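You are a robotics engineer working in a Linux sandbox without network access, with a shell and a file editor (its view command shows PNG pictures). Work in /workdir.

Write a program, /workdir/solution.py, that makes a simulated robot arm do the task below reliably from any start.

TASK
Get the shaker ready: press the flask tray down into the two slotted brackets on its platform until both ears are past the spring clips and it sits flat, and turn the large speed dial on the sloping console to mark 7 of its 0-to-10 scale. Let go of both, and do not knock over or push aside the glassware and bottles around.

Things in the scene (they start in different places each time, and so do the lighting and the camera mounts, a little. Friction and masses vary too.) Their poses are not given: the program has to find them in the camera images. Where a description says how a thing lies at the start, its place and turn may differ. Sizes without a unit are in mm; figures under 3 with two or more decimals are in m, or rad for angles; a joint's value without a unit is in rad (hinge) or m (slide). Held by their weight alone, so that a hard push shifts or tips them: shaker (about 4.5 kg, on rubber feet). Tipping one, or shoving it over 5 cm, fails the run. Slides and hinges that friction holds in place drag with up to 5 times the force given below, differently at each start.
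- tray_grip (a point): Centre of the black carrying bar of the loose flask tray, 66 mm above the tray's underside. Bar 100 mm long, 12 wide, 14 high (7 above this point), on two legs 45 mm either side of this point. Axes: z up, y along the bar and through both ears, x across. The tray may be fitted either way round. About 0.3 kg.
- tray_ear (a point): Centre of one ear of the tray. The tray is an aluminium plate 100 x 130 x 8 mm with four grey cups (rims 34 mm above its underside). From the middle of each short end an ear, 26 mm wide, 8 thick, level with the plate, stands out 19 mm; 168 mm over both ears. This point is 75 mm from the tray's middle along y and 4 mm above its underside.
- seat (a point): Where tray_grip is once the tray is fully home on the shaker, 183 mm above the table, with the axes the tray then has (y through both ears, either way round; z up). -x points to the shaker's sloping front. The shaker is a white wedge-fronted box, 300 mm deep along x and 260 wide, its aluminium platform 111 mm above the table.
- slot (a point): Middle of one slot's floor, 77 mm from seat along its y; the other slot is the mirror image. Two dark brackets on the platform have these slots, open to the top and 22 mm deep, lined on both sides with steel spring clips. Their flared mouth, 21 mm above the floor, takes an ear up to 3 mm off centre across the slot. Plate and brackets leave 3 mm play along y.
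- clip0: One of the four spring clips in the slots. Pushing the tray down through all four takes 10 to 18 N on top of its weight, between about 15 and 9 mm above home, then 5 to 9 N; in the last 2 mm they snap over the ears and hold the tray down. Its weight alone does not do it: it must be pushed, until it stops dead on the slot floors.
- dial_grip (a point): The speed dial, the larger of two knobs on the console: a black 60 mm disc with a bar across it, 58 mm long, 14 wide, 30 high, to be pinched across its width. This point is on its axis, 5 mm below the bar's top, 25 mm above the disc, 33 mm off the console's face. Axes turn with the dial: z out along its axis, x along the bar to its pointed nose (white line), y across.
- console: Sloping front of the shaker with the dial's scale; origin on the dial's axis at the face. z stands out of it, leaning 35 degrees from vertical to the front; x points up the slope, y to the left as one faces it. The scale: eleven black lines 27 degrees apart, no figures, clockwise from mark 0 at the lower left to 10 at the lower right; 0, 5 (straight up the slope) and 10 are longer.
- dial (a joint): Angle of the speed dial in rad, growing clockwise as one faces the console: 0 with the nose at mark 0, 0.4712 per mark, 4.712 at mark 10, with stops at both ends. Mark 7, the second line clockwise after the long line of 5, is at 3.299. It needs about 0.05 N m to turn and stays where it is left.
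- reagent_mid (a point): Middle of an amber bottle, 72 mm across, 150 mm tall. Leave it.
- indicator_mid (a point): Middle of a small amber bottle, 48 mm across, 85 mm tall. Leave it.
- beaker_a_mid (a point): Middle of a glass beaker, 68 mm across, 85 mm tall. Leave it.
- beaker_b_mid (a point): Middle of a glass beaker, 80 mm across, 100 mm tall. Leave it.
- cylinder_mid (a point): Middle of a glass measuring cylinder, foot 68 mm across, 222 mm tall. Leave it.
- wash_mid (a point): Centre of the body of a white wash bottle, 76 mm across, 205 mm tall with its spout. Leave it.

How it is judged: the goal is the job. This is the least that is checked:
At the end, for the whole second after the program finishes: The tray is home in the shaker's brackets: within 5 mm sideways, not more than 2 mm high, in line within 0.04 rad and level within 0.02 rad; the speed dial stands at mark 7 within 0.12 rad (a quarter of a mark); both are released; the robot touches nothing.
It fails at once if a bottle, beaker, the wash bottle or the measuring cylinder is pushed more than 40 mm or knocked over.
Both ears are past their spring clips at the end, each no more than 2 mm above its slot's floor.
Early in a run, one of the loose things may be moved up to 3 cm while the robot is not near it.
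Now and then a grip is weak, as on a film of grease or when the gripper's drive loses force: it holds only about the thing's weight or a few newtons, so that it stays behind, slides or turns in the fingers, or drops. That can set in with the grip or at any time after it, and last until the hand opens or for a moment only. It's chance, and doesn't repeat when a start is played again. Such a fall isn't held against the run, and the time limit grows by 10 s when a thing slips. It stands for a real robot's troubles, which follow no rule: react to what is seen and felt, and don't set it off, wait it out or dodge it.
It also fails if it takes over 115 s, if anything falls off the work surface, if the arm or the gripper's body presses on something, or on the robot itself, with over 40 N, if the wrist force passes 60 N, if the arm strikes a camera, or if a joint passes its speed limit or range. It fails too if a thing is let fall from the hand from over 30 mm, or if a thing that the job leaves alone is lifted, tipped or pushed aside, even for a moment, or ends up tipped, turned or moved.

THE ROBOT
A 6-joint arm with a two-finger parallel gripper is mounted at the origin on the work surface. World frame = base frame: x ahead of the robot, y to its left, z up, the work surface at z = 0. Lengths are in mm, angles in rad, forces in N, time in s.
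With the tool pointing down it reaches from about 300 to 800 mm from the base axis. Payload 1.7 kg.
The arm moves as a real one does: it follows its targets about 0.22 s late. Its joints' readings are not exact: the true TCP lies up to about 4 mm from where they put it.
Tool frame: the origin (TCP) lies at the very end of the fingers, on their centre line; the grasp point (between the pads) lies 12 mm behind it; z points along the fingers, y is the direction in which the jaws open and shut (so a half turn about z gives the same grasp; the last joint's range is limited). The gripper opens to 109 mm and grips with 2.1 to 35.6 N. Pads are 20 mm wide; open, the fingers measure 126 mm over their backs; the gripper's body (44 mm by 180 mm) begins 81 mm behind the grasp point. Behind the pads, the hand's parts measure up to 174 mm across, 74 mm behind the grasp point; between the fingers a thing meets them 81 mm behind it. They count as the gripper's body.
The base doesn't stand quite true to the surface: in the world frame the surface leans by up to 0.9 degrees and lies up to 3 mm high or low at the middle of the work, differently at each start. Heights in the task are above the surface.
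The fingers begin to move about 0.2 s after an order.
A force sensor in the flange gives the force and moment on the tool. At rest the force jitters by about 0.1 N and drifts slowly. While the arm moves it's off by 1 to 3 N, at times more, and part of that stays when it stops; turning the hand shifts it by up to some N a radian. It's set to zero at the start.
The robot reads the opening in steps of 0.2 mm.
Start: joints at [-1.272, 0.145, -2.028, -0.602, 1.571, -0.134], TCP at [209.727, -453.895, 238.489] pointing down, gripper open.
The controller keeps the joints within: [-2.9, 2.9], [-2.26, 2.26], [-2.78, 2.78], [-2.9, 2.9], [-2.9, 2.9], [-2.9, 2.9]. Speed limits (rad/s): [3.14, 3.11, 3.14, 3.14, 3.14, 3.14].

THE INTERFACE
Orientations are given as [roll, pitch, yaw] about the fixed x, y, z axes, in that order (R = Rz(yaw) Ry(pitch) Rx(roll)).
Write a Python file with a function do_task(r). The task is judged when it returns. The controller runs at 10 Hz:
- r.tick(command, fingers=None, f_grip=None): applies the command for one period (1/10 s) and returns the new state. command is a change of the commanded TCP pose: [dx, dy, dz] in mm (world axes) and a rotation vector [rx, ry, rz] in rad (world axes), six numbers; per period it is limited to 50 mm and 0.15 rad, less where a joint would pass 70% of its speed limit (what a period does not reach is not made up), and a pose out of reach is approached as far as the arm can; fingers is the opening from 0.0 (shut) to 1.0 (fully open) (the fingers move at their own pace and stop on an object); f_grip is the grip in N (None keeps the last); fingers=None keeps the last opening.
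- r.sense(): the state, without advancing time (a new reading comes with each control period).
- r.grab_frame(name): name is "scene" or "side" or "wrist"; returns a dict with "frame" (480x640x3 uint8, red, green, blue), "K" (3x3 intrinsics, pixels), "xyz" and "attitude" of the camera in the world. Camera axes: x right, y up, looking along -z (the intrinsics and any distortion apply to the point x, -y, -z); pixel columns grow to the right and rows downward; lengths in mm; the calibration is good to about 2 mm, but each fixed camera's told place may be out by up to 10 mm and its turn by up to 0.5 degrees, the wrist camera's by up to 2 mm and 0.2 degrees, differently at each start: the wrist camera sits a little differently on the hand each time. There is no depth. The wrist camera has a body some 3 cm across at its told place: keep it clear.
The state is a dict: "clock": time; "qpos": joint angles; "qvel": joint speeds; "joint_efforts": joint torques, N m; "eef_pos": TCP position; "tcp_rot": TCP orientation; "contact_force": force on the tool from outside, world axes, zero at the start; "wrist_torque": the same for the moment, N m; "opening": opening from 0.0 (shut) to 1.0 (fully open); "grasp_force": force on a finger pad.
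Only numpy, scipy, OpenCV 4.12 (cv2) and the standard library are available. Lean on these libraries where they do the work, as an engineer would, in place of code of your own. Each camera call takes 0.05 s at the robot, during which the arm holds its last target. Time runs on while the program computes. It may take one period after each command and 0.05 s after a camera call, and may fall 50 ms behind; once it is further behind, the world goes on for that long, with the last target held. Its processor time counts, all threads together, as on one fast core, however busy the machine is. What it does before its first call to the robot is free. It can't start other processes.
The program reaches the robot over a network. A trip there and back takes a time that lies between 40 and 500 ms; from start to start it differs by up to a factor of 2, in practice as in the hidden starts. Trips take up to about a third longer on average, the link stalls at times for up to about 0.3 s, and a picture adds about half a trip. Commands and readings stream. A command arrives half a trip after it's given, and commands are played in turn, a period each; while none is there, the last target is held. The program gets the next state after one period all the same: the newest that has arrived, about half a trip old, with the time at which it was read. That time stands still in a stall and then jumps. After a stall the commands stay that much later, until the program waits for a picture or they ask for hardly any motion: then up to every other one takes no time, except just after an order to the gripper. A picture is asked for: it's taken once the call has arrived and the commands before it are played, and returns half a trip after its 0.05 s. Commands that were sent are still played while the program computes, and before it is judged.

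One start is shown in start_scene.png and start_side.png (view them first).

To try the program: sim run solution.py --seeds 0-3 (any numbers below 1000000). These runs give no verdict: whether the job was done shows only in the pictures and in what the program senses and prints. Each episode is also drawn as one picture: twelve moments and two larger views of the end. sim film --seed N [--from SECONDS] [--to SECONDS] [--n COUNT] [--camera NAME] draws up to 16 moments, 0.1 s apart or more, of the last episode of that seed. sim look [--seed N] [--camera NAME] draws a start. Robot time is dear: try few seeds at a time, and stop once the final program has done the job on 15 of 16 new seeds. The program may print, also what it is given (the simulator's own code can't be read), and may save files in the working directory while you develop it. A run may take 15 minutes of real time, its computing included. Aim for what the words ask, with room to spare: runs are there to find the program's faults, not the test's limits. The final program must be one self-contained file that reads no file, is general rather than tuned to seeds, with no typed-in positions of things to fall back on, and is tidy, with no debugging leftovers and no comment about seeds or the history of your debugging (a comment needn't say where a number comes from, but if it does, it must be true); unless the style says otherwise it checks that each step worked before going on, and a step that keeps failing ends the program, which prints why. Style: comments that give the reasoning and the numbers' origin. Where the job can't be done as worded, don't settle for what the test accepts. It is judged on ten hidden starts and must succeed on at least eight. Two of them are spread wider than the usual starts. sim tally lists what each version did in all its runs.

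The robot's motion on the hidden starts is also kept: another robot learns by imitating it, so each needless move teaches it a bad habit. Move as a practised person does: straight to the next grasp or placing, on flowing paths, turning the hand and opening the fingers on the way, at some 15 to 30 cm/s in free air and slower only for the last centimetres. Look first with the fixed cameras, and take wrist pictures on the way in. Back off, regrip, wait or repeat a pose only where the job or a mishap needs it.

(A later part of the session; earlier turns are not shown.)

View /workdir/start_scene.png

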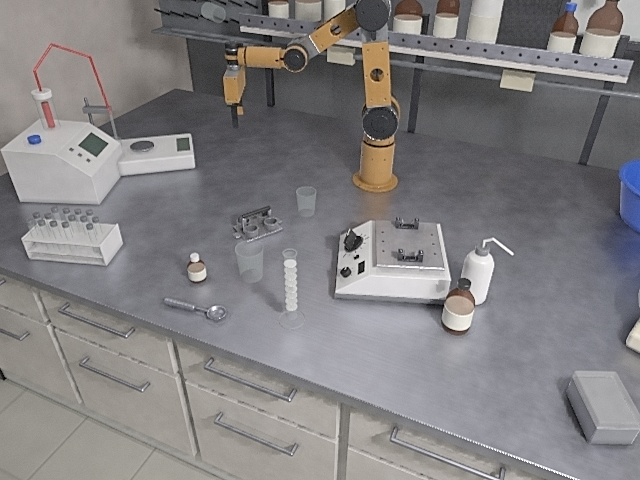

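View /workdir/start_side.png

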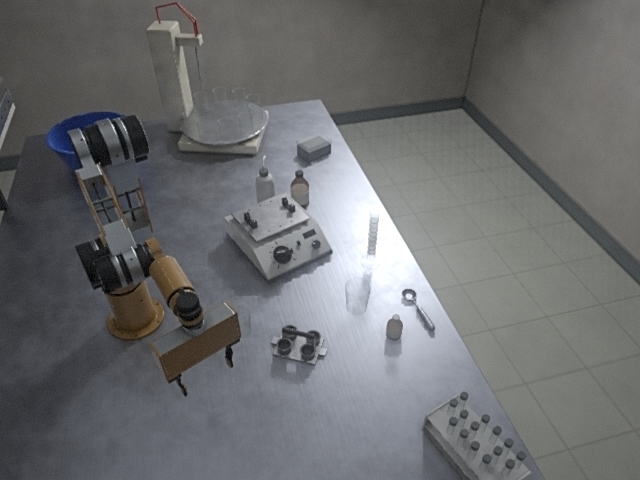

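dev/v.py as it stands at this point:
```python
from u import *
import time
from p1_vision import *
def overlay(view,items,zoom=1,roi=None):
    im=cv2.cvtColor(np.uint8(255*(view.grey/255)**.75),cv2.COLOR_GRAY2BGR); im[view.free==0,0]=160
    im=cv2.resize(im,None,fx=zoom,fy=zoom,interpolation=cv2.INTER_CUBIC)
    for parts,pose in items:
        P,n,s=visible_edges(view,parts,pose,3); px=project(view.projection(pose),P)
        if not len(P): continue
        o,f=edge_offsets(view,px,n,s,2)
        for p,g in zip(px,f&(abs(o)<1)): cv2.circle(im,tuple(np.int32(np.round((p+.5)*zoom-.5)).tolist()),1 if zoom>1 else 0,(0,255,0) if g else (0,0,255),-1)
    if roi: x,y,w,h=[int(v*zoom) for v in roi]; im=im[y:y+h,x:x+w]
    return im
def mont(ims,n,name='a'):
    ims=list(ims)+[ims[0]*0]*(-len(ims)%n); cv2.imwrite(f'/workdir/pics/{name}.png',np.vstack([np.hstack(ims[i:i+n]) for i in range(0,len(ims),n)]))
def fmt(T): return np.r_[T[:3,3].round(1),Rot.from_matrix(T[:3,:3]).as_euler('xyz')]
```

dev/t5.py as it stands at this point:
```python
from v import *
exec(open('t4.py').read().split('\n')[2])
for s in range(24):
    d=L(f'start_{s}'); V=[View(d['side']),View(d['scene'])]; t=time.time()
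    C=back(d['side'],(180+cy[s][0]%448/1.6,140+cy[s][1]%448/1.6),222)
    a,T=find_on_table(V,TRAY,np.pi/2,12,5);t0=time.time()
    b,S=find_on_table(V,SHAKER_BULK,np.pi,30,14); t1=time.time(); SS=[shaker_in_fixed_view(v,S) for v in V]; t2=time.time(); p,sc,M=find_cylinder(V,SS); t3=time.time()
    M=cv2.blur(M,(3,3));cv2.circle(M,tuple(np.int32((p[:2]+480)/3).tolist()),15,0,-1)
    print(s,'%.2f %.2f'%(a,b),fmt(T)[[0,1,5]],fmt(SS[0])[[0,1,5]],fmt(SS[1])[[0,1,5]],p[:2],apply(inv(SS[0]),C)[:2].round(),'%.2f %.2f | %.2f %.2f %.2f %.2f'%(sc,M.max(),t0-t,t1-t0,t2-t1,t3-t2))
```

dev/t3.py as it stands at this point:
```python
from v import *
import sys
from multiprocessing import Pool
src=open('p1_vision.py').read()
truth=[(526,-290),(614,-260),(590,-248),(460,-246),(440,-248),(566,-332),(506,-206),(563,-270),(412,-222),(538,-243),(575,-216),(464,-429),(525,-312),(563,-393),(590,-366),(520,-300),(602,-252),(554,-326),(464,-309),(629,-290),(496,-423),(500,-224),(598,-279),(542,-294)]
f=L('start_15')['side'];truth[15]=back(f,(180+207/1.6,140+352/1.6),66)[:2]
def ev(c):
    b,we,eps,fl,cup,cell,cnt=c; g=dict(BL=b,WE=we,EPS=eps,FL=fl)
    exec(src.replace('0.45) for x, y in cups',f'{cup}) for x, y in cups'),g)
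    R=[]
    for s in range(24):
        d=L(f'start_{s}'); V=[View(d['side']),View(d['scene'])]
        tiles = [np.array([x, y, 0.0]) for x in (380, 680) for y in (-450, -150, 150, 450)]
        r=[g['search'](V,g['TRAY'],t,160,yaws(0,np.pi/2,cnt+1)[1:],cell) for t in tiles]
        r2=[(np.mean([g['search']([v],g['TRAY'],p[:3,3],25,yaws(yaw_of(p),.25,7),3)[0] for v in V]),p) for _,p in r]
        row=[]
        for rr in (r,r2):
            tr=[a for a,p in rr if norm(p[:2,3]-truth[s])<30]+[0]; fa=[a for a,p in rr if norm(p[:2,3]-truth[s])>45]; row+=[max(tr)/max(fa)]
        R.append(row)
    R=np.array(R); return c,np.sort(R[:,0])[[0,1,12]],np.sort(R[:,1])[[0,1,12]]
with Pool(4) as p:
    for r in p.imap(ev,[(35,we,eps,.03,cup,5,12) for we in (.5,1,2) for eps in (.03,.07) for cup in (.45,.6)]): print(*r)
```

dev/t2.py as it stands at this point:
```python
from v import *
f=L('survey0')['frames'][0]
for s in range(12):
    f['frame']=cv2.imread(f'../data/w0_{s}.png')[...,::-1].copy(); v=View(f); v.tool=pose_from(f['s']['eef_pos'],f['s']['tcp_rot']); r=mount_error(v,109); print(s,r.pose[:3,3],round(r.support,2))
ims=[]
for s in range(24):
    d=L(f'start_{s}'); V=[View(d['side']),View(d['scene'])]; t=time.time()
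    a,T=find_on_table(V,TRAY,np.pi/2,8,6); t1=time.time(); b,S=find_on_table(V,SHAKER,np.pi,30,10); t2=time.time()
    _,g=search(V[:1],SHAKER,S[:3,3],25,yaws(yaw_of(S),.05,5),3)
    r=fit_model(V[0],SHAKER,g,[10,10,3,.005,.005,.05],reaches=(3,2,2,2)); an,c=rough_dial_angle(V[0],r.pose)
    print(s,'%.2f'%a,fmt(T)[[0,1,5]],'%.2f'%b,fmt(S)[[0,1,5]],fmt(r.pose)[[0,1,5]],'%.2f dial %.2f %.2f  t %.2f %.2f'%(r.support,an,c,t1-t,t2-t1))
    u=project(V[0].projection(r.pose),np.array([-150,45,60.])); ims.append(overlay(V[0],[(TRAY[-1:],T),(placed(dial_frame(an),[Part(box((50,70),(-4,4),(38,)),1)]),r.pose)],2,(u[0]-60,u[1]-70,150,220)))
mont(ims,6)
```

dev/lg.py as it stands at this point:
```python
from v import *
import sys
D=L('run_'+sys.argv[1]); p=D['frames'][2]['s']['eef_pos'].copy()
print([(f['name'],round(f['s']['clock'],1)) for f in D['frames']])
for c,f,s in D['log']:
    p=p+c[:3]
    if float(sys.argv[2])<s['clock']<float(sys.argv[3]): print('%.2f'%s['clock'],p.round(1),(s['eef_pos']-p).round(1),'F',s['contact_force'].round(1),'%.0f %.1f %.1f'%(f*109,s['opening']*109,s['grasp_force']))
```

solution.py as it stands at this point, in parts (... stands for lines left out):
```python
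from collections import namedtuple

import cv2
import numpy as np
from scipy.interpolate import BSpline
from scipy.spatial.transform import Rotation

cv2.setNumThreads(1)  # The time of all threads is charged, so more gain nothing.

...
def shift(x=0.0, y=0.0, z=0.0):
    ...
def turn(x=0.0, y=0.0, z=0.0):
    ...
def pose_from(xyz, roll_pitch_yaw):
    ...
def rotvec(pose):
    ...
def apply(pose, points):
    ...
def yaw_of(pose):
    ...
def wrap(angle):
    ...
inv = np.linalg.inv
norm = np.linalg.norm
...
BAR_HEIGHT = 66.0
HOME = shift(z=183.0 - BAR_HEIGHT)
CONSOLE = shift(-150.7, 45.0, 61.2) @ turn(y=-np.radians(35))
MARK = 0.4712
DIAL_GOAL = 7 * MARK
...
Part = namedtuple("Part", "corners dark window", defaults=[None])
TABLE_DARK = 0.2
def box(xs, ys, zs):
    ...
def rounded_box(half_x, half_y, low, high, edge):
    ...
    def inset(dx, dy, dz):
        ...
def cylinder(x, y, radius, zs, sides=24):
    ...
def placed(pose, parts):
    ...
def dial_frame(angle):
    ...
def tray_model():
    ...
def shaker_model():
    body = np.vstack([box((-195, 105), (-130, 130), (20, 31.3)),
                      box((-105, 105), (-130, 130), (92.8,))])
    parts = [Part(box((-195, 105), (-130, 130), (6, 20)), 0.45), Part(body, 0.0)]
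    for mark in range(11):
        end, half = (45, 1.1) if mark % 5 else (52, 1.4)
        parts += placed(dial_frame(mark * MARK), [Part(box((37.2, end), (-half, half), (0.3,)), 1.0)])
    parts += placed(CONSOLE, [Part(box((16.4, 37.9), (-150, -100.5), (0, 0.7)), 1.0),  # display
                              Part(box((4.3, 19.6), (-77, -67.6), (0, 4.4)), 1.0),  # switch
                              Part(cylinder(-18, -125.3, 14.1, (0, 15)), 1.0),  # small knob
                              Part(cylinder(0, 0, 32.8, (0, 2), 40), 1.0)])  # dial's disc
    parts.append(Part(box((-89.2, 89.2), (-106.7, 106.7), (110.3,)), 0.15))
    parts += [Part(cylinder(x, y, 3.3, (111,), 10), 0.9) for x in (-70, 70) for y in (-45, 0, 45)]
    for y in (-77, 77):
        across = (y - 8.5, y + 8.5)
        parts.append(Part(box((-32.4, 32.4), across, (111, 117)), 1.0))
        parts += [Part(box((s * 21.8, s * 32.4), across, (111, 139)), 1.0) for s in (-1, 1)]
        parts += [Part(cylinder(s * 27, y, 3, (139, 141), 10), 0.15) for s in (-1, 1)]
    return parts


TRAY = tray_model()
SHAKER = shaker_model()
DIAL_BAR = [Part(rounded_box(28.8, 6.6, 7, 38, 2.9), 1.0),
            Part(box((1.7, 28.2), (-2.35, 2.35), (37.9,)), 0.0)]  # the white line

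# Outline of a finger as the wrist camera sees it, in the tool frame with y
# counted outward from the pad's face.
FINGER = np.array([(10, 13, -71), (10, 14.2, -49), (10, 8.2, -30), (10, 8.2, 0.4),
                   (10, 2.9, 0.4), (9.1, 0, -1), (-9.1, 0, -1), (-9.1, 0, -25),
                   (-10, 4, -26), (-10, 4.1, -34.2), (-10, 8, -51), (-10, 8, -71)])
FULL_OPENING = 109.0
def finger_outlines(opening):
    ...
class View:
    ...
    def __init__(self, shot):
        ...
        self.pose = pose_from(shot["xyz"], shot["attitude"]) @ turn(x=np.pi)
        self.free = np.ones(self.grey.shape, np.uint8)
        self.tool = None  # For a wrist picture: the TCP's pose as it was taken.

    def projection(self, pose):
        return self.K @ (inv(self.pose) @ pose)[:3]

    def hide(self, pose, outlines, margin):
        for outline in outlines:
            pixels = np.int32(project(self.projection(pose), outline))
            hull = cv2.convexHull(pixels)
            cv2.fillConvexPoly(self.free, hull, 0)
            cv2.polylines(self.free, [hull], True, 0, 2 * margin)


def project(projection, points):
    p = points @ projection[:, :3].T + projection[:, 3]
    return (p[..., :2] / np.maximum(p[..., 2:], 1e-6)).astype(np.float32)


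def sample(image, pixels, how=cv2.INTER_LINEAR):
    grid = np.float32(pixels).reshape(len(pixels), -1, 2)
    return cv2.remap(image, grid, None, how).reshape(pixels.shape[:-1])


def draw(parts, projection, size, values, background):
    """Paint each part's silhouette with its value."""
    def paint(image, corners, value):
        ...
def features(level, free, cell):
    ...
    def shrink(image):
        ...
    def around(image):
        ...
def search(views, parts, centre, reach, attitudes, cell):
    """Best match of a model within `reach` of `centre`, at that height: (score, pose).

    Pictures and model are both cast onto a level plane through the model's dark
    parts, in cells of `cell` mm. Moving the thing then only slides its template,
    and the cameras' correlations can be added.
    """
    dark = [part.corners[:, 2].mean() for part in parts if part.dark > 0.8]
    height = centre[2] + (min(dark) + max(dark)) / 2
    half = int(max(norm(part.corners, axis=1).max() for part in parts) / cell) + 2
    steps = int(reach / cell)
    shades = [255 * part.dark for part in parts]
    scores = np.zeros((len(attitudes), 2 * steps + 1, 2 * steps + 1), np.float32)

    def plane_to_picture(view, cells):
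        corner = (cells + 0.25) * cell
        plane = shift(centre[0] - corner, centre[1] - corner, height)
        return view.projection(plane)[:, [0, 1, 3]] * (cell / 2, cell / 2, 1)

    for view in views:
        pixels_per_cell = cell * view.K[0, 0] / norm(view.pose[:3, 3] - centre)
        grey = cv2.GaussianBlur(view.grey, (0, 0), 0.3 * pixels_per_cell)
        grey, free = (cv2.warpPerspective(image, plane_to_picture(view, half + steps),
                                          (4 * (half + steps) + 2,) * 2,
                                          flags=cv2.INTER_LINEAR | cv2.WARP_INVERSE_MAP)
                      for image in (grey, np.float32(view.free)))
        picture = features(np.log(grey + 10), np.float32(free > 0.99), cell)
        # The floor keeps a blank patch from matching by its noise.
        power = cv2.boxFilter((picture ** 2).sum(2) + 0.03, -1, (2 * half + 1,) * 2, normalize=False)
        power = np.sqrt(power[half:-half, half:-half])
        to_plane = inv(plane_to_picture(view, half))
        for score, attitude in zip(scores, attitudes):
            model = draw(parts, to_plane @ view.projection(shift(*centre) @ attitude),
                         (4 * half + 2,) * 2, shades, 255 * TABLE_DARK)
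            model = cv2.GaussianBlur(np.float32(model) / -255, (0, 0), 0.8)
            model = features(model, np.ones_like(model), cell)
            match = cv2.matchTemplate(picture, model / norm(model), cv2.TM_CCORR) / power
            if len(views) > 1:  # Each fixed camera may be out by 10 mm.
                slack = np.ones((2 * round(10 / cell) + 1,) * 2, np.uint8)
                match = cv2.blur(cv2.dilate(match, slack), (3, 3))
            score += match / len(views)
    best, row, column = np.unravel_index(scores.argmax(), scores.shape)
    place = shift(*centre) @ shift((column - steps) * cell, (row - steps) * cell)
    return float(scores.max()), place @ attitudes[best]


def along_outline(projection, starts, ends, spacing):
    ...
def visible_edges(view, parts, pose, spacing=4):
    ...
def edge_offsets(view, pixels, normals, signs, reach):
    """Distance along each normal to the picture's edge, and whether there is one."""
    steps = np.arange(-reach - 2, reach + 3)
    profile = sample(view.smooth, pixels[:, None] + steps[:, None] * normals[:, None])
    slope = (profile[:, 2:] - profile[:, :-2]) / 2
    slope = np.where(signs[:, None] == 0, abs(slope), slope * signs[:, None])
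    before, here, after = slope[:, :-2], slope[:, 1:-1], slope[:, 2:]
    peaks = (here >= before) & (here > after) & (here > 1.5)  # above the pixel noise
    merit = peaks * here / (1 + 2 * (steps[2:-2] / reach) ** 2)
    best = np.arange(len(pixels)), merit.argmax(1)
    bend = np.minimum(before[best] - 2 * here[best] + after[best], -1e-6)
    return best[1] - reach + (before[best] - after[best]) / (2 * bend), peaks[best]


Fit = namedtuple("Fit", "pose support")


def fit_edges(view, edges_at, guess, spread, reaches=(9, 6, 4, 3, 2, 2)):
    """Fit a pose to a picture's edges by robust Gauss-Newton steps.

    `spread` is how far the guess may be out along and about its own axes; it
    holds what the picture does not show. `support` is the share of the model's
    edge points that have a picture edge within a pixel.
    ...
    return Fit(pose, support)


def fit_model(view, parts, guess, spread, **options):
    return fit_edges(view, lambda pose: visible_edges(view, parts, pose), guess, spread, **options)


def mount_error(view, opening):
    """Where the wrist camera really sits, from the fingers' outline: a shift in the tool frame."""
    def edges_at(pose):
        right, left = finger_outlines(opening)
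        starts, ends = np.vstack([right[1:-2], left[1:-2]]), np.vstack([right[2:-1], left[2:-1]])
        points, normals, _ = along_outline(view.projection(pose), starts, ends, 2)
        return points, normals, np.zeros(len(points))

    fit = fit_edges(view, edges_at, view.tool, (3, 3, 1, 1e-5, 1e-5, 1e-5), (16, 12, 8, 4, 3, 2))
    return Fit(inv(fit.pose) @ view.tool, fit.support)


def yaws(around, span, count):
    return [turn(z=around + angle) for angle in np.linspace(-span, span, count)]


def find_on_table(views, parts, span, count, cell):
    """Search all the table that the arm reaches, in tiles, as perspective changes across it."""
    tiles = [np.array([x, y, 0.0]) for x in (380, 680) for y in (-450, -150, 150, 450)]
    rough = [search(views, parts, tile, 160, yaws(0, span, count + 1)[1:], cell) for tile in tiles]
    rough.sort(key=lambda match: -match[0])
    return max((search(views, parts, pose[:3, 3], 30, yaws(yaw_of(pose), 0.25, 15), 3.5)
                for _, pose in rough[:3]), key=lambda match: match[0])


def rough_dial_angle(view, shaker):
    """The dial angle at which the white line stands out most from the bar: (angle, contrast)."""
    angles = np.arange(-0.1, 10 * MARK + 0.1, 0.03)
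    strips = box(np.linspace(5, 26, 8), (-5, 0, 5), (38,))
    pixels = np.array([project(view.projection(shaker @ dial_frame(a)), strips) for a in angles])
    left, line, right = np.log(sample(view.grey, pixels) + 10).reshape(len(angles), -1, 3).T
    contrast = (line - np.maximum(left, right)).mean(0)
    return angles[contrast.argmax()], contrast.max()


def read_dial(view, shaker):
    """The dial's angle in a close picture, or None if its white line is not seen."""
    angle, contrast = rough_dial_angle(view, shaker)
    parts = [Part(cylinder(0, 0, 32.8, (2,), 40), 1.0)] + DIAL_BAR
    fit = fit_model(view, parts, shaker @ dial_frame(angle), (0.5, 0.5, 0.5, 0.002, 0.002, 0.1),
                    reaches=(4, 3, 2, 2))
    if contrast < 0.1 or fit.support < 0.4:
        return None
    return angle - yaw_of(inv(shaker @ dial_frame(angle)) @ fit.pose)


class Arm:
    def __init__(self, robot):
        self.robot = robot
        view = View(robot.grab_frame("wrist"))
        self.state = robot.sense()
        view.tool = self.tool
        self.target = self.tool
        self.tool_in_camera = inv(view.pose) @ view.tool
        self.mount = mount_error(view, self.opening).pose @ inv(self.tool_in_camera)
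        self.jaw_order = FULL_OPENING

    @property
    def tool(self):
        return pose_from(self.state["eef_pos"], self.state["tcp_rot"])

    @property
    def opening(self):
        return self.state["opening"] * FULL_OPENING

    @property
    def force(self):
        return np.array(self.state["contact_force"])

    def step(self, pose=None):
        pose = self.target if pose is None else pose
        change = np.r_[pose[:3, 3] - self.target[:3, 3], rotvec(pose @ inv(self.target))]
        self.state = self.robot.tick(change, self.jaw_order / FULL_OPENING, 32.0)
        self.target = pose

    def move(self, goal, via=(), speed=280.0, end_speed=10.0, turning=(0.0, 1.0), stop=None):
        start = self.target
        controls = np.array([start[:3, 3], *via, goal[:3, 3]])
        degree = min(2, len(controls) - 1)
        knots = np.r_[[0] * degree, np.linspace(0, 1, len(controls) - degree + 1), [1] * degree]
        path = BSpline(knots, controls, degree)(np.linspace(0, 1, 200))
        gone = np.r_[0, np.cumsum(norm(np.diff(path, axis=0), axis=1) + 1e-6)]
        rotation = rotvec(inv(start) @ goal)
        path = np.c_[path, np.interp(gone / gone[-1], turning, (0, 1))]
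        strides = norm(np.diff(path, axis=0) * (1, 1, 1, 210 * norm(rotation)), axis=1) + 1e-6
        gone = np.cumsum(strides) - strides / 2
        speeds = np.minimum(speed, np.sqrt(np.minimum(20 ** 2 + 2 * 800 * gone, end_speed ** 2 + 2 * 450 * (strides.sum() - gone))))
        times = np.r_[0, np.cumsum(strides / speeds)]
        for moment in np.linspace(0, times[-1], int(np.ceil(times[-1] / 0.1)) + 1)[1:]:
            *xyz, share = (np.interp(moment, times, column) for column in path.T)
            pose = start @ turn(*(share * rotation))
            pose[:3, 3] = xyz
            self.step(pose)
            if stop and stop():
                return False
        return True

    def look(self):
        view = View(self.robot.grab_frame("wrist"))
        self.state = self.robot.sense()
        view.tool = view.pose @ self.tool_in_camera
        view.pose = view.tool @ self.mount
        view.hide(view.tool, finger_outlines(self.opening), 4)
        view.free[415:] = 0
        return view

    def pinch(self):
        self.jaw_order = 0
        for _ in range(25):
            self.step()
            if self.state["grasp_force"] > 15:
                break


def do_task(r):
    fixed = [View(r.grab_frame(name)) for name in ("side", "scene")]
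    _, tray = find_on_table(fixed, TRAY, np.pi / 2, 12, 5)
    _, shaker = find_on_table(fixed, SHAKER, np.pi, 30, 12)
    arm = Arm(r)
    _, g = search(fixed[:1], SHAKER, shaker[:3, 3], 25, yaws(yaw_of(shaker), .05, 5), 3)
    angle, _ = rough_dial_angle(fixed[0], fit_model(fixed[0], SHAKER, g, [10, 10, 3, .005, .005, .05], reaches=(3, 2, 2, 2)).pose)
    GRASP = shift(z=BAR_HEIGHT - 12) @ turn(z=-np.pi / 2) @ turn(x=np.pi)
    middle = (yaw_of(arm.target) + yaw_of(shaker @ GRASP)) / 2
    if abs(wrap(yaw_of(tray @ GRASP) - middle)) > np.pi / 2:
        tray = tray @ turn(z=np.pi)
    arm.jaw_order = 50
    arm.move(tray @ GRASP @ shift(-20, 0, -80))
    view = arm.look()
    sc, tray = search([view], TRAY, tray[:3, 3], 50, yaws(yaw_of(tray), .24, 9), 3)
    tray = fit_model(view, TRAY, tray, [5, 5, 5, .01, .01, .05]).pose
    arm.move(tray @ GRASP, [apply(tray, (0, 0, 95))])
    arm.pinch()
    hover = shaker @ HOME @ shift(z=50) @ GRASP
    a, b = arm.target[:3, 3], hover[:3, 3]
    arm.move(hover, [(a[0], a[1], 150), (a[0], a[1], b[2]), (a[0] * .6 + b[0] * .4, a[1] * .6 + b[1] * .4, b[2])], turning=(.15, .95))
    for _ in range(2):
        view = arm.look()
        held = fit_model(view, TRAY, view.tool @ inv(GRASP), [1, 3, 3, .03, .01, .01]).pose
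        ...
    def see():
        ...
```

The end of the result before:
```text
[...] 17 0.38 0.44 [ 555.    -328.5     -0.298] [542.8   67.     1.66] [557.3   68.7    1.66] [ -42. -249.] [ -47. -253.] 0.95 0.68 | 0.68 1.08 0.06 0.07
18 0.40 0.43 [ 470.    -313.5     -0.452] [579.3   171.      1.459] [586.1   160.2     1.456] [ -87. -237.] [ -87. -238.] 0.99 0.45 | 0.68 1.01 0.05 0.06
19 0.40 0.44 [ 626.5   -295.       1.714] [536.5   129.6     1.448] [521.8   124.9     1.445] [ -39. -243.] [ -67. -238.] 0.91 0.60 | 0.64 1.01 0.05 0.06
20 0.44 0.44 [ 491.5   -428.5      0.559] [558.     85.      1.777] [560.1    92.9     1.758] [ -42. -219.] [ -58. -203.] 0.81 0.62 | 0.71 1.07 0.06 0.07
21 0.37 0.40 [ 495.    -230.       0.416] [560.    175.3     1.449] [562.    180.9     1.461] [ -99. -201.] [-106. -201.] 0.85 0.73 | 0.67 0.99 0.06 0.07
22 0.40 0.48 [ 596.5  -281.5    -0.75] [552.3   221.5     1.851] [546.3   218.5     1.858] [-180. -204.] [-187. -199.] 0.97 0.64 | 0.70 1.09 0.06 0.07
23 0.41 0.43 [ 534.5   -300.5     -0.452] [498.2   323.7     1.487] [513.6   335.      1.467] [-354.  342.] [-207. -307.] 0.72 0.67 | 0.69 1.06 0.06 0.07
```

```bash
cd /workdir/dev; python3 - <<'E'
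s=open('p1_vision.py').read()
s=s[:s.index('def mount_error')]+'''def mount_error(view, opening):
    """Where the wrist camera really sits, from the fingers' outline: a shift in the tool frame."""
    def edges_at(pose):
        right, left = finger_outlines(opening)
        starts, ends = np.vstack([right[1:-2], left[1:-2]]), np.vstack([right[2:-1], left[2:-1]])
        points, normals, _ = along_outline(view.projection(pose), starts, ends, 2)
        return points, normals, np.zeros(len(points))

    fit = fit_edges(view, edges_at, view.tool, (3, 3, 1, 1e-5, 1e-5, 1e-5), (16, 12, 8, 4, 3, 2))
    return inv(fit.pose) @ view.tool if fit.support > TRUSTED else np.eye(4)


def turned(pose, span, count):
    """The pose's attitude, turned about its own z by up to `span` either way."""
    return [turn(*rotvec(pose)) @ turn(z=angle) for angle in np.linspace(-span, span, count)]


def best(matches, count=1):
    """The poses of the best-scoring matches."""
    return [pose for _, pose in sorted(matches, key=lambda match: -match[0])[:count]]


def find_on_table(views, parts, attitudes, cell, tile):
    """Search all the table that the arm reaches, in tiles, as perspective changes across it."""
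    centres = product(np.arange(230 + tile / 2, 830, tile), np.arange(tile / 2 - 600, 600, tile))
    rough = [search(views, parts, np.array([x, y, 0]), tile / 2 + cell, attitudes, cell)
             for x, y in centres]
    return best(search(views, parts, pose[:3, 3], 30, turned(pose, 0.2, 9), 2.5 + cell / 4)
                for pose in best(rough, 2))[0]


def find_tray_on_table(views):
    return find_on_table(views, TRAY, turned(np.eye(4), np.pi / 2, 13)[1:], cell=5, tile=300)


def find_shaker_on_table(views):
    return find_on_table(views, SHAKER_BULK, turned(np.eye(4), np.pi, 31)[1:], cell=12, tile=600)


def shaker_in_fixed_view(view, guess):
    """The shaker as one fixed camera sees it, that camera's placement error included."""
    _, rough = search([view], SHAKER_BULK, guess[:3, 3], 35, turned(guess, 0.05, 5), 4)
    return fit_model(view, SHAKER, rough, (10, 10, 1, 0.005, 0.005, 0.05), (3, 2, 2, 2))


def find_cylinder(views, shakers):
    """The measuring cylinder's foot in the shaker frame, or None if it is not before the console.

    Its graduation shows as a column 30 mm wide, lighter or darker than what lies
    behind it. Working from each camera's own shaker pose cancels the camera's error.
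    """
    cell, corner, size = 3, np.array([-480, -330]), (100, 190)
    score = 1.0
    for view, shaker in zip(views, shakers):
        level = np.log(view.smooth + 10)
        eye = (inv(shaker) @ view.pose)[:2, 3] - CONSOLE[:2, 3]
        sideways = np.array([-eye[1], eye[0]]) / norm(eye)

        def layer(offset, z):
            plane = view.projection(shaker @ shift(*(corner + offset * sideways), z))
            return cv2.warpPerspective(level, plane[:, [0, 1, 3]] * (cell, cell, 1), size,
                                       flags=cv2.INTER_LINEAR | cv2.WARP_INVERSE_MAP)

        left, right = (np.mean([np.tanh((layer(10 * side, z) - layer(20 * side, z)) / 0.08)
                                for z in range(40, 190, 15)], 0) for side in (-1, 1))
        ridge = np.maximum(np.minimum(left, right), np.minimum(-left, -right))
        score = score * cv2.dilate(np.maximum(ridge, 0), None) ** (1 / len(views))
    _, peak, _, place = cv2.minMaxLoc(cv2.blur(score, (3, 3)))
    return np.r_[corner + cell * np.array(place), 0.0] if peak > 0.65 else None


def rough_dial_angle(view, shaker):
    """The dial angle at which the white line stands out most from the bar: (contrast, angle)."""
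    angles = np.arange(-0.1, 10 * MARK + 0.1, 0.03)
    strips = box(np.linspace(5, 26, 8), (-5, 0, 5), (38,))
    pixels = np.array([project(view.projection(shaker @ dial_frame(a)), strips) for a in angles])
    left, line, right = np.log(sample(view.grey, pixels) + 10).reshape(len(angles), -1, 3).T
    contrast = (line - np.maximum(left, right)).mean(0)
    return contrast.max(), angles[contrast.argmax()]


def read_dial(view, shaker):
    """The dial's angle in a wrist picture, or None if its white line is not seen."""
    contrast, angle = rough_dial_angle(view, shaker)
    guess = shaker @ dial_frame(angle)
    fit = fit_model(view, [DIAL_DISC] + DIAL_BAR, guess, (0.5, 0.5, 0.5, 0.002, 0.002, 0.1),
                    (4, 3, 2, 2))
    if contrast < 0.04 or fit.support < 0.4:
        return None
    return angle - yaw_of(inv(guess) @ fit.pose)


def fit_shaker(view, guess, dial_angle, reach):
    """The shaker in a wrist picture, within `reach` of the guess."""
    parts = SHAKER + placed(dial_frame(dial_angle), DIAL_BAR)
    count = 7 if reach > 20 else 1
    _, rough = search([view], parts, guess[:3, 3], reach, turned(guess, 0.02 * (count - 1), count), 4)
    return max((fit_model(view, parts, start, (5, 5, 5, 0.01, 0.01, 0.05))
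                for start in (rough, guess)), key=lambda fit: fit.support)


def fit_tray(view, guess, reach):
    """The tray in a wrist picture, within `reach` of the guess."""
    spread = (5, 5, 5, 0.02, 0.02, 0.05)
    _, pose = search([view], TRAY, guess[:3, 3], reach, turned(guess, 0.24, 9), 3)
    fit = fit_model(view, TRAY, pose, spread)
    if fit.support > TRUSTED + 0.1:
        return fit
    # It may have slid in the fingers or be leaning on something: free its height and tilt.
    for angle, rise, cell in ((0.2, 20, 5), (0.1, 10, 4), (0.05, 5, 3)):
        attitudes = [turn(*rotvec(pose)) @ turn(*change)
                     for change in product((-angle, 0, angle), repeat=3)]
        sight = view.pose[:3, 3] - pose[:3, 3]
        pose = best(search([view], TRAY, pose[:3, 3] + sight * dz / sight[2], 20, attitudes, cell)
                    for dz in (-rise, 0, rise))[0]
    pose = fit_model(view, TRAY, pose, spread).pose
    return max(fit, fit_model(view, TRAY, pose, spread), key=lambda fit: fit.support)


def fit_fallen_tray(view, spot):
    """The tray somewhere under `spot`: most likely flat on the table, else on the shaker."""
    level = turned(np.eye(4), np.pi / 2, 13)[1:]
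    leaning = [turn(0.45 * np.cos(a), 0.45 * np.sin(a)) @ attitude
               for a in np.arange(6) * np.pi / 3 for attitude in level]
    fits = []
    for heights, attitudes in (((0,), level), ((15, 50, 90, 130), level + leaning)):
        matches = [search([view], TRAY, np.r_[spot[:2], z], 130, attitudes, 5) for z in heights]
        for pose in best(matches, 3):
            fits.append(fit_tray(view, pose, 20))
            if fits[-1].support > TRUSTED + 0.1:
                return fits[-1]
    return max(fits, key=lambda fit: fit.support)
'''
for a,b in [("from collections import namedtuple\n","from collections import namedtuple\nfrom itertools import product\n"),
('Fit = namedtuple("Fit", "pose support")\n','Fit = namedtuple("Fit", "pose support")\nTRUSTED = 0.5  # Right poses have a support of about 0.7, wrong ones of about 0.3.\n'),
("Part(cylinder(0, 0, 32.8, (0, 2), 40), 1.0)])  # dial's disc","DIAL_DISC])"),
("TRAY = tray_model()\n","DIAL_DISC = Part(cylinder(0, 0, 32.8, (0, 2), 40), 1.0)  # with its skirt\nTRAY = tray_model()\n"),
("    best, row, column = np.unravel","    which, row, column = np.unravel"),("attitudes[best]","attitudes[which]"),
("""    best = np.arange(len(pixels)), merit.argmax(1)
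    bend = np.minimum(before[best] - 2 * here[best] + after[best], -1e-6)
    return best[1] - reach + (before[best] - after[best]) / (2 * bend), peaks[best]""","""    top = np.arange(len(pixels)), merit.argmax(1)
    bend = np.minimum(before[top] - 2 * here[top] + after[top], -1e-6)
    return top[1] - reach + (before[top] - after[top]) / (2 * bend), peaks[top]"""),
("""def sample(image, pixels, how=cv2.INTER_LINEAR):
""","""def sample(image, pixels, how=cv2.INTER_LINEAR):
    \"\"\"The image's values at an array of (column, row) positions; 0 outside it.\"\"\"
"""),
("""    def hide(self, pose, outlines, margin):
""","""    def hide(self, pose, outlines, margin):
        \"\"\"Rule out the pixels that these convex shapes cover.\"\"\"
"""),
("np.maximum(p[..., 2:], 1e-6)","np.maximum(p[..., 2:], 30)")]:
    assert a in s,a; s=s.replace(a,b)
open('p1_vision.py','w').write(s)
E
cat > p0_head.py <<'E'
"""Seat the flask tray in the shaker's brackets and set the speed dial to mark 7.

The fixed cameras give rough poses. One wrist picture on the way in to each of
tray, brackets and dial gives the exact one, by fitting a model's outline to the
picture's edges. Over the brackets, tray and shaker are measured in the same
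picture, so errors of the arm, the camera mount and the grasp cancel. Each step
is checked by feel or by sight, and repeated only if it went wrong.
"""
E
cat > p2_task.py <<'E'


# ---------------------------------------------------------------------------
# The arm
# ---------------------------------------------------------------------------

PERIOD = 0.1
START = pose_from((209.727, -453.895, 238.489), (np.pi, 0, -1.272 + 0.134))  # as the task gives it
GRIP = 32.0  # N; friction on two pads has to pass on the 18 N that the clips may take
SPEED = 280.0  # mm/s in free air
SPEED_UP, SLOW_DOWN = 800.0, 400.0  # mm/s^2
MM_PER_RAD = 210.0  # A turn counts as this much path: 1.3 rad/s of the 1.5 allowed.
WRIST_RANGE = 2.7  # of the last joint's 2.9 rad


class Failure(Exception):
    """A step cannot be done; the text says why."""


class Arm:
    """Smooth moves to absolute poses, and calibrated pictures."""

    def __init__(self, robot):
        self.robot = robot
        view = View(robot.grab_frame("wrist"))
        self.state = robot.sense()
        view.tool = self.tool
        # Commands are changes of the commanded pose, under which the resting arm sags by 1 mm.
        self.target = START if norm(START[:3, 3] - self.tool[:3, 3]) < 3 else self.tool
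        self.tool_in_camera = inv(view.pose) @ view.tool
        self.mount = mount_error(view, self.opening) @ inv(self.tool_in_camera)
        self.jaws = FULL_OPENING  # the opening that goes out with every command

    @property
    def tool(self):
        return pose_from(self.state["eef_pos"], self.state["tcp_rot"])

    @property
    def opening(self):
        return self.state["opening"] * FULL_OPENING

    @property
    def force(self):
        return np.array(self.state["contact_force"])

    def step(self, pose):
        change = np.r_[pose[:3, 3] - self.target[:3, 3], rotvec(pose @ inv(self.target))]
        self.state = self.robot.tick(change, self.jaws / FULL_OPENING, GRIP)
        self.target = pose

    def hold_until(self, done, seconds):
        for _ in range(round(seconds / PERIOD)):
            if done():
                break
            self.step(self.target)
        return done()

    def hold(self, seconds):
        self.hold_until(lambda: False, seconds)

    def move(self, goal, via=(), turning=(0.0, 1.0), stop=lambda: False):
        """Move on one smooth curve, which rounds off the corners at the `via` points.

        The hand turns over the share `turning` of the way. Returns False if cut short by `stop`.
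        """
        start = self.target
        controls = np.array([start[:3, 3], *via, goal[:3, 3]])
        degree = min(2, len(controls) - 1)
        knots = np.r_[[0] * degree, np.linspace(0, 1, len(controls) - degree + 1), [1] * degree]
        path = BSpline(knots, controls, degree)(np.linspace(0, 1, 200))
        gone = np.r_[0, np.cumsum(norm(np.diff(path, axis=0), axis=1) + 1e-6)]
        path = np.c_[path, np.interp(gone / gone[-1], turning, (0, 1))]
        rotation = rotvec(inv(start) @ goal)
        strides = np.diff(path, axis=0) * (1, 1, 1, MM_PER_RAD * norm(rotation))
        strides = norm(strides, axis=1) + 1e-6
        gone = np.cumsum(strides) - strides / 2
        speeds = np.sqrt(2 * np.minimum(SPEED_UP * gone, SLOW_DOWN * (strides.sum() - gone)))
        times = np.r_[0, np.cumsum(strides / np.minimum(speeds, SPEED))]
        for moment in np.linspace(0, times[-1], int(np.ceil(times[-1] / PERIOD)) + 1)[1:]:
            *xyz, share = (np.interp(moment, times, column) for column in path.T)
            pose = start @ turn(*(share * rotation))
            pose[:3, 3] = xyz
            self.step(pose)
            if stop():
                return False
        return True

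    def pinch(self, width):
        """Close the fingers; True if they stop on something about `width` wide."""
        self.jaws = 0.0
        self.hold_until(lambda: self.state["grasp_force"] > 1 or self.opening < width / 2, 3)
        return self.hold_until(lambda: abs(self.opening - width) < 2 + width / 10, 0.5)

    def look(self):
        """A wrist picture, with the hand's own parts ruled out."""
        view = View(self.robot.grab_frame("wrist"))
        self.state = self.robot.sense()
        view.tool = view.pose @ self.tool_in_camera
        view.pose = view.tool @ self.mount
        # Fingers that are opening may be anywhere between their reading and their order.
        travel = zip(finger_outlines(self.opening), finger_outlines(max(self.opening, self.jaws)))
        view.hide(view.tool, [np.vstack(ends) for ends in travel], 4)
        view.free[385:] = 0  # the gripper's body
        return view

    def look_around(self):
        return [View(self.robot.grab_frame(name)) for name in ("side", "scene")]


def wrist_angle(tool):
    """The last joint's angle for a tool pose, to about 0.1 rad.

    It is near zero with the tool's x pointing away from the base, in the arm's plane.
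    """
    x, y, _ = apply(tool, (0, 0, -250))
    outward = np.cross(tool[:3, 2], (-y, x, 0))
    return np.arctan2(np.cross(outward, tool[:3, 0]) @ tool[:3, 2], outward @ tool[:3, 0]) - 0.1


# ---------------------------------------------------------------------------
# The job
# ---------------------------------------------------------------------------

ATTEMPTS = 4
CYLINDER_RADIUS, CYLINDER_HEIGHT = 20.0, 222.0  # at its lip

# The TCP in the tray's frame: jaws across the bar, the bar at the grasp point.
TRAY_GRASP = shift(z=BAR_HEIGHT - 12) @ turn(z=-np.pi / 2) @ turn(x=np.pi)
TRAY_BAR_WIDTH = 12.0
HALF_TURN = turn(z=np.pi)

# Ways to hold the dial's bar: the hand's turn against it, and the width pinched.
DialGrip = namedtuple("DialGrip", "twist width")
ACROSS, LENGTHWISE = DialGrip(0.0, 14.0), DialGrip(-np.pi / 2, 58.0)
# The fingertips stay 26.5 mm off the console. The pads then cover 11 mm of the bar, and
# the gripper's body swings round no lower than 105 mm, above the 100 mm beaker.
DIAL_DEPTH = 26.5
DIAL_STANDOFF = 40.0  # further out, where the scale can be seen between the fingers
DIAL_TOLERANCE = 0.04  # a third of what the task allows


def on_dial(angle, twist, out=0.0):
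    """The TCP in the shaker's frame when it holds the dial at `angle`, or stands `out` off it."""
    return dial_frame(angle + twist) @ shift(z=DIAL_DEPTH + out) @ turn(y=np.pi)


def cylinder_gap(foot, grip, start, end):
    """How near the gripper's body and camera come to the measuring cylinder in one turn."""
    column = foot + np.outer(np.linspace(100, CYLINDER_HEIGHT, 20), (0, 0, 1))
    poses = [on_dial(angle, grip.twist) for angle in np.linspace(start, end, 24)]
    poses += [on_dial(angle, grip.twist, DIAL_STANDOFF) for angle in (start, end)]
    points = np.vstack([apply(inv(pose), column) for pose in poses])
    boxes = (((0, 0, -135), (22, 90, 42)), ((64, 0, -162), (15, 15, 15)))  # middle, half size
    return min(norm(np.maximum(abs(points - middle) - half, 0), axis=1).min()
               for middle, half in boxes) - CYLINDER_RADIUS


def plan_turn(foot, angle):
    """The stages, each (grip, end angle), that take the dial from `angle` to its goal.

    One pinch across the bar does it, unless the body's end would swing within 15 mm of the
    measuring cylinder. Changing part way to the bar's ends skips a quarter of that swing.
    """
    plans = [[(ACROSS, DIAL_GOAL)]]
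    if foot is None:
        return plans[0]
    gaps = [cylinder_gap(foot, ACROSS, angle, DIAL_GOAL)]
    if gaps[0] < 15:
        for change in np.linspace(DIAL_GOAL, angle, 12)[1:-1]:
            plans.append([(ACROSS, change), (LENGTHWISE, DIAL_GOAL)])
            gaps.append(min(30, cylinder_gap(foot, ACROSS, angle, change),
                            cylinder_gap(foot, LENGTHWISE, change, DIAL_GOAL)))
    if max(gaps) < 0:
        raise Failure("the measuring cylinder leaves the hand no room to turn the dial")
    return plans[np.argmax(gaps)]


class Job:
    """The steps of the task, and what is known so far of tray, shaker, dial and cylinder."""

    def __init__(self, robot):
        self.arm = Arm(robot)
        views = self.arm.look_around()
        self.tray = find_tray_on_table(views)
        seen = self.survey(views, find_shaker_on_table(views))
        between = inv(seen[0]) @ seen[-1]
        self.shaker = seen[0] @ shift(*between[:3, 3] / 2) @ turn(*rotvec(between) / 2)
        # Of the two ways round, take the one that leaves the last joint nearer its middle.
        self.home_in_shaker = min((HOME, HOME @ HALF_TURN), key=lambda home: abs(
            wrist_angle(self.shaker @ home @ TRAY_GRASP)))

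    @property
    def home(self):
        return self.shaker @ self.home_in_shaker

    def survey(self, views, shaker):
        """Note dial and cylinder from the fixed cameras; returns their poses of the shaker."""
        fits = [shaker_in_fixed_view(view, shaker) for view in views]
        good = [(view, fit.pose) for view, fit in zip(views, fits) if fit.support > TRUSTED]
        if not good:
            raise Failure("neither fixed camera shows the shaker")
        _, self.dial = max(rough_dial_angle(view, pose) for view, pose in good)
        self.cylinder = find_cylinder(views, [fit.pose for fit in fits])
        return [pose for _, pose in good]

    def see_tray_and_shaker(self, tray_guess, reach):
        """Measure both in one wrist picture; returns the TCP's pose in it, or None."""
        view = self.arm.look()
        tray = fit_tray(view, tray_guess(view), 15)
        view.hide(tray.pose, [part.corners for part in TRAY], 3)
        shaker = fit_shaker(view, self.shaker, self.dial, reach)
        if min(tray.support, shaker.support) < TRUSTED:
            return None
        self.tray, self.shaker = tray.pose, shaker.pose
        return view.tool

    def tray_misfit(self):
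        """The tray against its home: (sideways mm, the higher ear's height, turn in rad)."""
        misfit = inv(self.home) @ self.tray
        ears = apply(misfit, [(0, -75, 0), (0, 75, 0)])
        return norm(misfit[:2, 3]), ears[:, 2].max(), abs(wrap(2 * yaw_of(misfit))) / 2

    def tray_lost(self):
        return self.arm.opening < TRAY_BAR_WIDTH / 2

    # -- the tray --

    def seat_tray(self):
        for _ in range(ATTEMPTS + 1):
            problem = self.try_to_seat_tray()
            if problem is None:
                print("Tray home: %.1f mm sideways, %.1f mm high, turned %.3f rad."
                      % self.tray_misfit())
                return
            print("Tray:", problem)
        raise Failure("the tray could not be seated; last time " + problem)

    def try_to_seat_tray(self):
        """Returns what went wrong, or None once the tray is home and released."""
        if not self.tray_in_slots() and not self.approach_tray():
            self.tray = find_tray_on_table(self.arm.look_around())
            return "it was not where it was expected"
        if not self.grasp_tray():
            self.find_tray_again(self.tray[:3, 3])
            return "the fingers missed its bar"
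        grasp = inv(self.tray) @ self.arm.target
        if not self.tray_in_slots():
            grasp = self.carry_tray()
        if grasp is None:
            self.find_tray_again(self.arm.tool[:3, 3])
            return "it slipped out of the fingers"
        problem = self.press_tray(grasp)
        if self.see_tray_and_shaker(lambda view: self.tray, 10) is None:
            self.find_tray_again(self.home[:3, 3])
        sideways, height, twist = self.tray_misfit()
        # A picture tells height to about 1.5 mm only; the dead stop that was felt is the proof.
        if problem is None and (sideways > 4.5 or height > 3 or twist > 0.03):
            return "it does not sit flat and in line"
        return problem

    def tray_in_slots(self):
        sideways, height, twist = self.tray_misfit()
        return sideways < 4 and height < 19 and twist < 0.04

    def approach_tray(self):
        """Go to just above the tray and see where it lies; False if it is not there."""
        arm = self.arm
        here, there = wrist_angle(arm.target), wrist_angle(self.home @ TRAY_GRASP)
        self.tray = min((self.tray, self.tray @ HALF_TURN),
                        key=lambda tray: abs(wrist_angle(tray @ TRAY_GRASP) - (here + there) / 2))
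        arm.jaws = 50.0
        # 80 mm up clears the beakers; 20 mm back brings the tray out from behind the fingers.
        arm.move(self.tray @ TRAY_GRASP @ shift(-20, 0, -80))
        view = arm.look()
        fit = fit_tray(view, self.tray, 55)  # 30 mm if it was moved, and the cameras' error
        if fit.support < TRUSTED:
            fit = fit_fallen_tray(view, self.tray[:3, 3])
        self.tray = min((fit.pose, fit.pose @ HALF_TURN),
                        key=lambda tray: norm(rotvec(inv(self.tray) @ tray)))
        return fit.support > TRUSTED

    def grasp_tray(self):
        arm = self.arm
        grasp = self.tray @ TRAY_GRASP
        above = apply(inv(grasp), arm.target[:3, 3])[2]
        arm.move(grasp, [apply(grasp, (0, 0, 0.6 * above))], turning=(0, 0.7))
        return arm.pinch(TRAY_BAR_WIDTH)

    def find_tray_again(self, spot):
        """After a mishap, look down on the `spot` where the tray last was."""
        arm = self.arm
        arm.jaws = FULL_OPENING  # out of the picture
        lookout = shift(*spot[:2], 270) @ turn(z=yaw_of(arm.target)) @ turn(x=np.pi) @ shift(-30)
        arm.move(lookout, [np.r_[arm.target[:2, 3], 270]])
        arm.hold(0.2)
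        fit = fit_fallen_tray(arm.look(), spot)
        self.tray = fit.pose if fit.support > TRUSTED else find_tray_on_table(arm.look_around())
        if abs(yaw_of(inv(self.home) @ self.tray)) > np.pi / 2:
            self.tray = self.tray @ HALF_TURN

    def carry_tray(self):
        """Bring the tray over the slots; returns the TCP in its frame, or None if it fell."""
        arm = self.arm
        # 50 mm over home clears the 24 mm brackets even if the bar has slid to the fingertips.
        hover = self.home @ shift(z=50) @ TRAY_GRASP
        start, end = arm.target[:3, 3], hover[:3, 3]
        top = np.r_[start[:2], max(end[2] + 8, start[2] + 30)]
        way = end - top
        # Straight up until the plate is above the beakers, then round into a level run.
        via = [start + 0.6 * (top - start), top, top + 0.35 * way]
        if self.cylinder is not None:
            foot = np.r_[apply(self.shaker, self.cylinder)[:2], top[2]]
            nearest = top + way * np.clip((foot - top) @ way / (way @ way), 0.2, 0.8)
            lack = 85 + CYLINDER_RADIUS + 30 - norm(nearest - foot)  # the ears reach 85 mm
            if lack > 0:  # The curve goes only about 2/3 of the way to a via point.
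                via[-1] = nearest + 1.5 * lack * (nearest - foot) / norm(nearest - foot)
        if not arm.move(hover, via, turning=(0.2, 0.95), stop=self.tray_lost):
            return None
        for _ in range(ATTEMPTS):
            arm.hold(0.1)  # The arm lags: let it nearly arrive.
            tool = self.see_tray_and_shaker(lambda view: view.tool @ inv(TRAY_GRASP), 50)
            if self.tray_lost():
                return None
            if tool is not None:
                return inv(self.tray) @ tool
        raise Failure("the wrist camera does not show the tray over the brackets")

    def press_tray(self, grasp):
        """Press the tray to a dead stop and let go; returns what went wrong, or None.

        The arm yields by about 1 mm per 2.5 N, so the push comes from a target below home.
        It also yields away from the base as it does; leaning the target inward offsets that.
        """
        arm, home = self.arm, self.home
        inward = -np.r_[home[:2, 3], 0] / norm(home[:2, 3])

        def at(height):
            return shift(*(inward * 0.5 * max(-height, 0))) @ home @ shift(z=height) @ grasp

        def height_of(tool):
            return (inv(home) @ tool @ inv(grasp))[2, 3]

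        order = min(height_of(arm.target), 24.0)  # 3 mm above the slots' mouth
        arm.move(at(order), [at((order + height_of(arm.target)) / 2)[:3, 3]], turning=(0, 0.7))
        unloaded = arm.force
        problem = "it did not come to a stop"
        for _ in range(50):
            # Readings come 0.5 s late, so the speed sets how far a force overshoots.
            order = max(order - (1.6 if order > -6 else 0.6), -12)
            arm.step(at(order))
            height, push = height_of(arm.tool), (arm.force - unloaded) @ home[:3, 2]
            if height < -4 or self.tray_lost():
                problem = "the fingers slid on its bar"
            elif height < 3 and push > 16:  # The clips give 9 N here, the weight taken off 3 N.
                problem = None
            elif push > (10 if height > 18 else 28):
                problem = "it jammed %.0f mm above home" % height
            else:
                continue
            break
        # Take the load off as the fingers open, or the hand would spring down.
        self.tray = home @ shift(z=max(height, 0))
        arm.jaws = 45.0
        arm.step(at(max(height, 0)))
        arm.hold(0.2)
        return problem

    # -- the dial --

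    def set_dial(self):
        near = self.cylinder is not None and cylinder_gap(
            self.cylinder, ACROSS, self.dial, DIAL_GOAL) < 50
        if near:  # Cylinder or shaker may have been moved by 30 mm since the first look.
            self.survey(self.arm.look_around(), self.shaker)
        stages = plan_turn(self.cylinder, self.dial)
        # Straight up out of the tray, then over the platform's front edge.
        via = [self.arm.target[:3, 3] + (0, 0, 55), apply(self.shaker, (-165, 35, 225))]
        self.face_dial(self.twist_for(*stages[0]), via, turning=(0.12, 0.95))
        for grip, goal in stages:
            tolerance = DIAL_TOLERANCE if goal == DIAL_GOAL else 0.15
            for attempt in range(ATTEMPTS + 1):
                if abs(self.dial - goal) < tolerance:
                    break
                if attempt == ATTEMPTS:
                    raise Failure("the dial stays at mark %.2f" % (self.dial / MARK))
                if attempt:
                    print("Dial: the turn ended at mark %.2f" % (self.dial / MARK))
                self.turn_dial(grip, goal)
        print("Dial at mark %.2f." % (self.dial / MARK))

    def twist_for(self, grip, goal):
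        """Of a grip's two half turns, the nearer one in which the last joint can reach `goal`."""
        def cost(twist):
            start = wrist_angle(self.shaker @ on_dial(self.dial, twist))
            beyond = max(abs(start), abs(start + goal - self.dial)) - WRIST_RANGE
            return max(beyond, 0), abs(start - wrist_angle(self.arm.target))
        return min((grip.twist, grip.twist + np.pi), key=cost)

    def face_dial(self, twist, via=(), turning=(0.0, 1.0)):
        """Stand off the dial, and measure the console's pose and the dial's angle."""
        self.arm.move(self.shaker @ on_dial(self.dial, twist, DIAL_STANDOFF), via, turning)
        for _ in range(ATTEMPTS):
            self.arm.hold(0.1)
            view = self.arm.look()
            view.hide(self.home, [part.corners for part in TRAY], 6)
            fit = fit_shaker(view, self.shaker, self.dial, 12)
            angle = read_dial(view, fit.pose) if fit.support > TRUSTED else None
            if angle is not None:
                self.shaker, self.dial = fit.pose, angle
                return
        raise Failure("the wrist camera cannot read the dial")

    def turn_dial(self, grip, goal):
        """From standing off the dial: pinch it, turn it to `goal`, let go and read it again."""
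        arm, start = self.arm, self.dial
        twist = self.twist_for(grip, goal)
        arm.jaws = grip.width + 30
        # The hand has done turning before the fingers come down beside the bar.
        arm.move(self.shaker @ on_dial(start, twist),
                 [(self.shaker @ on_dial(start, twist, 25))[:3, 3]], turning=(0, 0.5))
        unloaded, give = arm.force, np.zeros(3)
        if arm.pinch(grip.width):
            # Up to 1.3 rad/s, reached and left over four periods.
            count = np.arange(1, int(abs(goal - start) / 0.13) + 5)
            pace = np.minimum(np.minimum(count, count[::-1]), 4)
            for self.dial in start + (goal - start) * np.cumsum(pace) / pace.sum():
                # Yield to a load beyond the sensor's drift, which would shove the shaker.
                load = arm.force - unloaded
                give += 0.015 * load * max(1 - 10 / (norm(load) + 1e-6), 0)
                arm.step(shift(*give) @ self.shaker @ on_dial(self.dial, twist))
                if arm.opening > grip.width + 8:  # The bar is prising a weak grip open.
                    break
            arm.hold(0.2)
        arm.jaws = grip.width + 30
        arm.hold(0.3)  # The fingers are clear of the bar before the hand draws back.
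        self.face_dial(twist)


def do_task(r):
    try:
        job = Job(r)
        job.seat_tray()
        job.set_dial()
    except Failure as reason:
        print("Stopped:", reason)
E
sed -i "s/D\['frames'\]\[2\]\['s'\]\['eef_pos'\].copy()/np.array([209.727,-453.895,238.489])/" lg.py
cat p0_head.py p1_vision.py p2_task.py > ../solution.py
cat > t5.py <<'E'
from v import *
import sys; sys.path.insert(0,'..')
from solution import *
import solution
o=cv2.minMaxLoc; pk=[]
def mm(x): r=o(x); pk.append(r[1]); return r
cv2.minMaxLoc=mm
for s in range(24):
    d=L(f'start_{s}'); V=[View(d['side']),View(d['scene'])]; t=time.time()
    T=find_tray_on_table(V);j=Job.__new__(Job);S=j.survey(V,find_shaker_on_table(V));t=time.time()-t
    print(s,fmt(T)[[0,1,5]],len(S),fmt(S[0])[[0,1,5]],round(j.dial,2),j.cylinder,'%.2f t %.2f'%(pk[-1],t),None if j.cylinder is None else (round(cylinder_gap(j.cylinder,ACROSS,j.dial,DIAL_GOAL)),[round(float(e),2) for _,e in plan_turn(j.cylinder,j.dial)]))
print(np.array([wrist_angle(pose_from(f['s']['eef_pos'],f['s']['tcp_rot']))-f['s']['qpos'][5] for f in L('survey0')['frames']+L('run_1')['frames']]))
E
python3 t5.py
```

```text
Traceback (most recent call last):
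  File "/workdir/dev/t5.py", line 10, in <module>
    T=find_tray_on_table(V);j=Job.__new__(Job);S=j.survey(V,find_shaker_on_table(V));t=time.time()-t
                                                 ~~~~~~~~^^^^^^^^^^^^^^^^^^^^^^^^^^^
  File "/workdir/dev/../solution.py", line 705, in survey
    raise Failure("neither fixed camera shows the shaker")
solution.Failure: neither fixed camera shows the shaker
```

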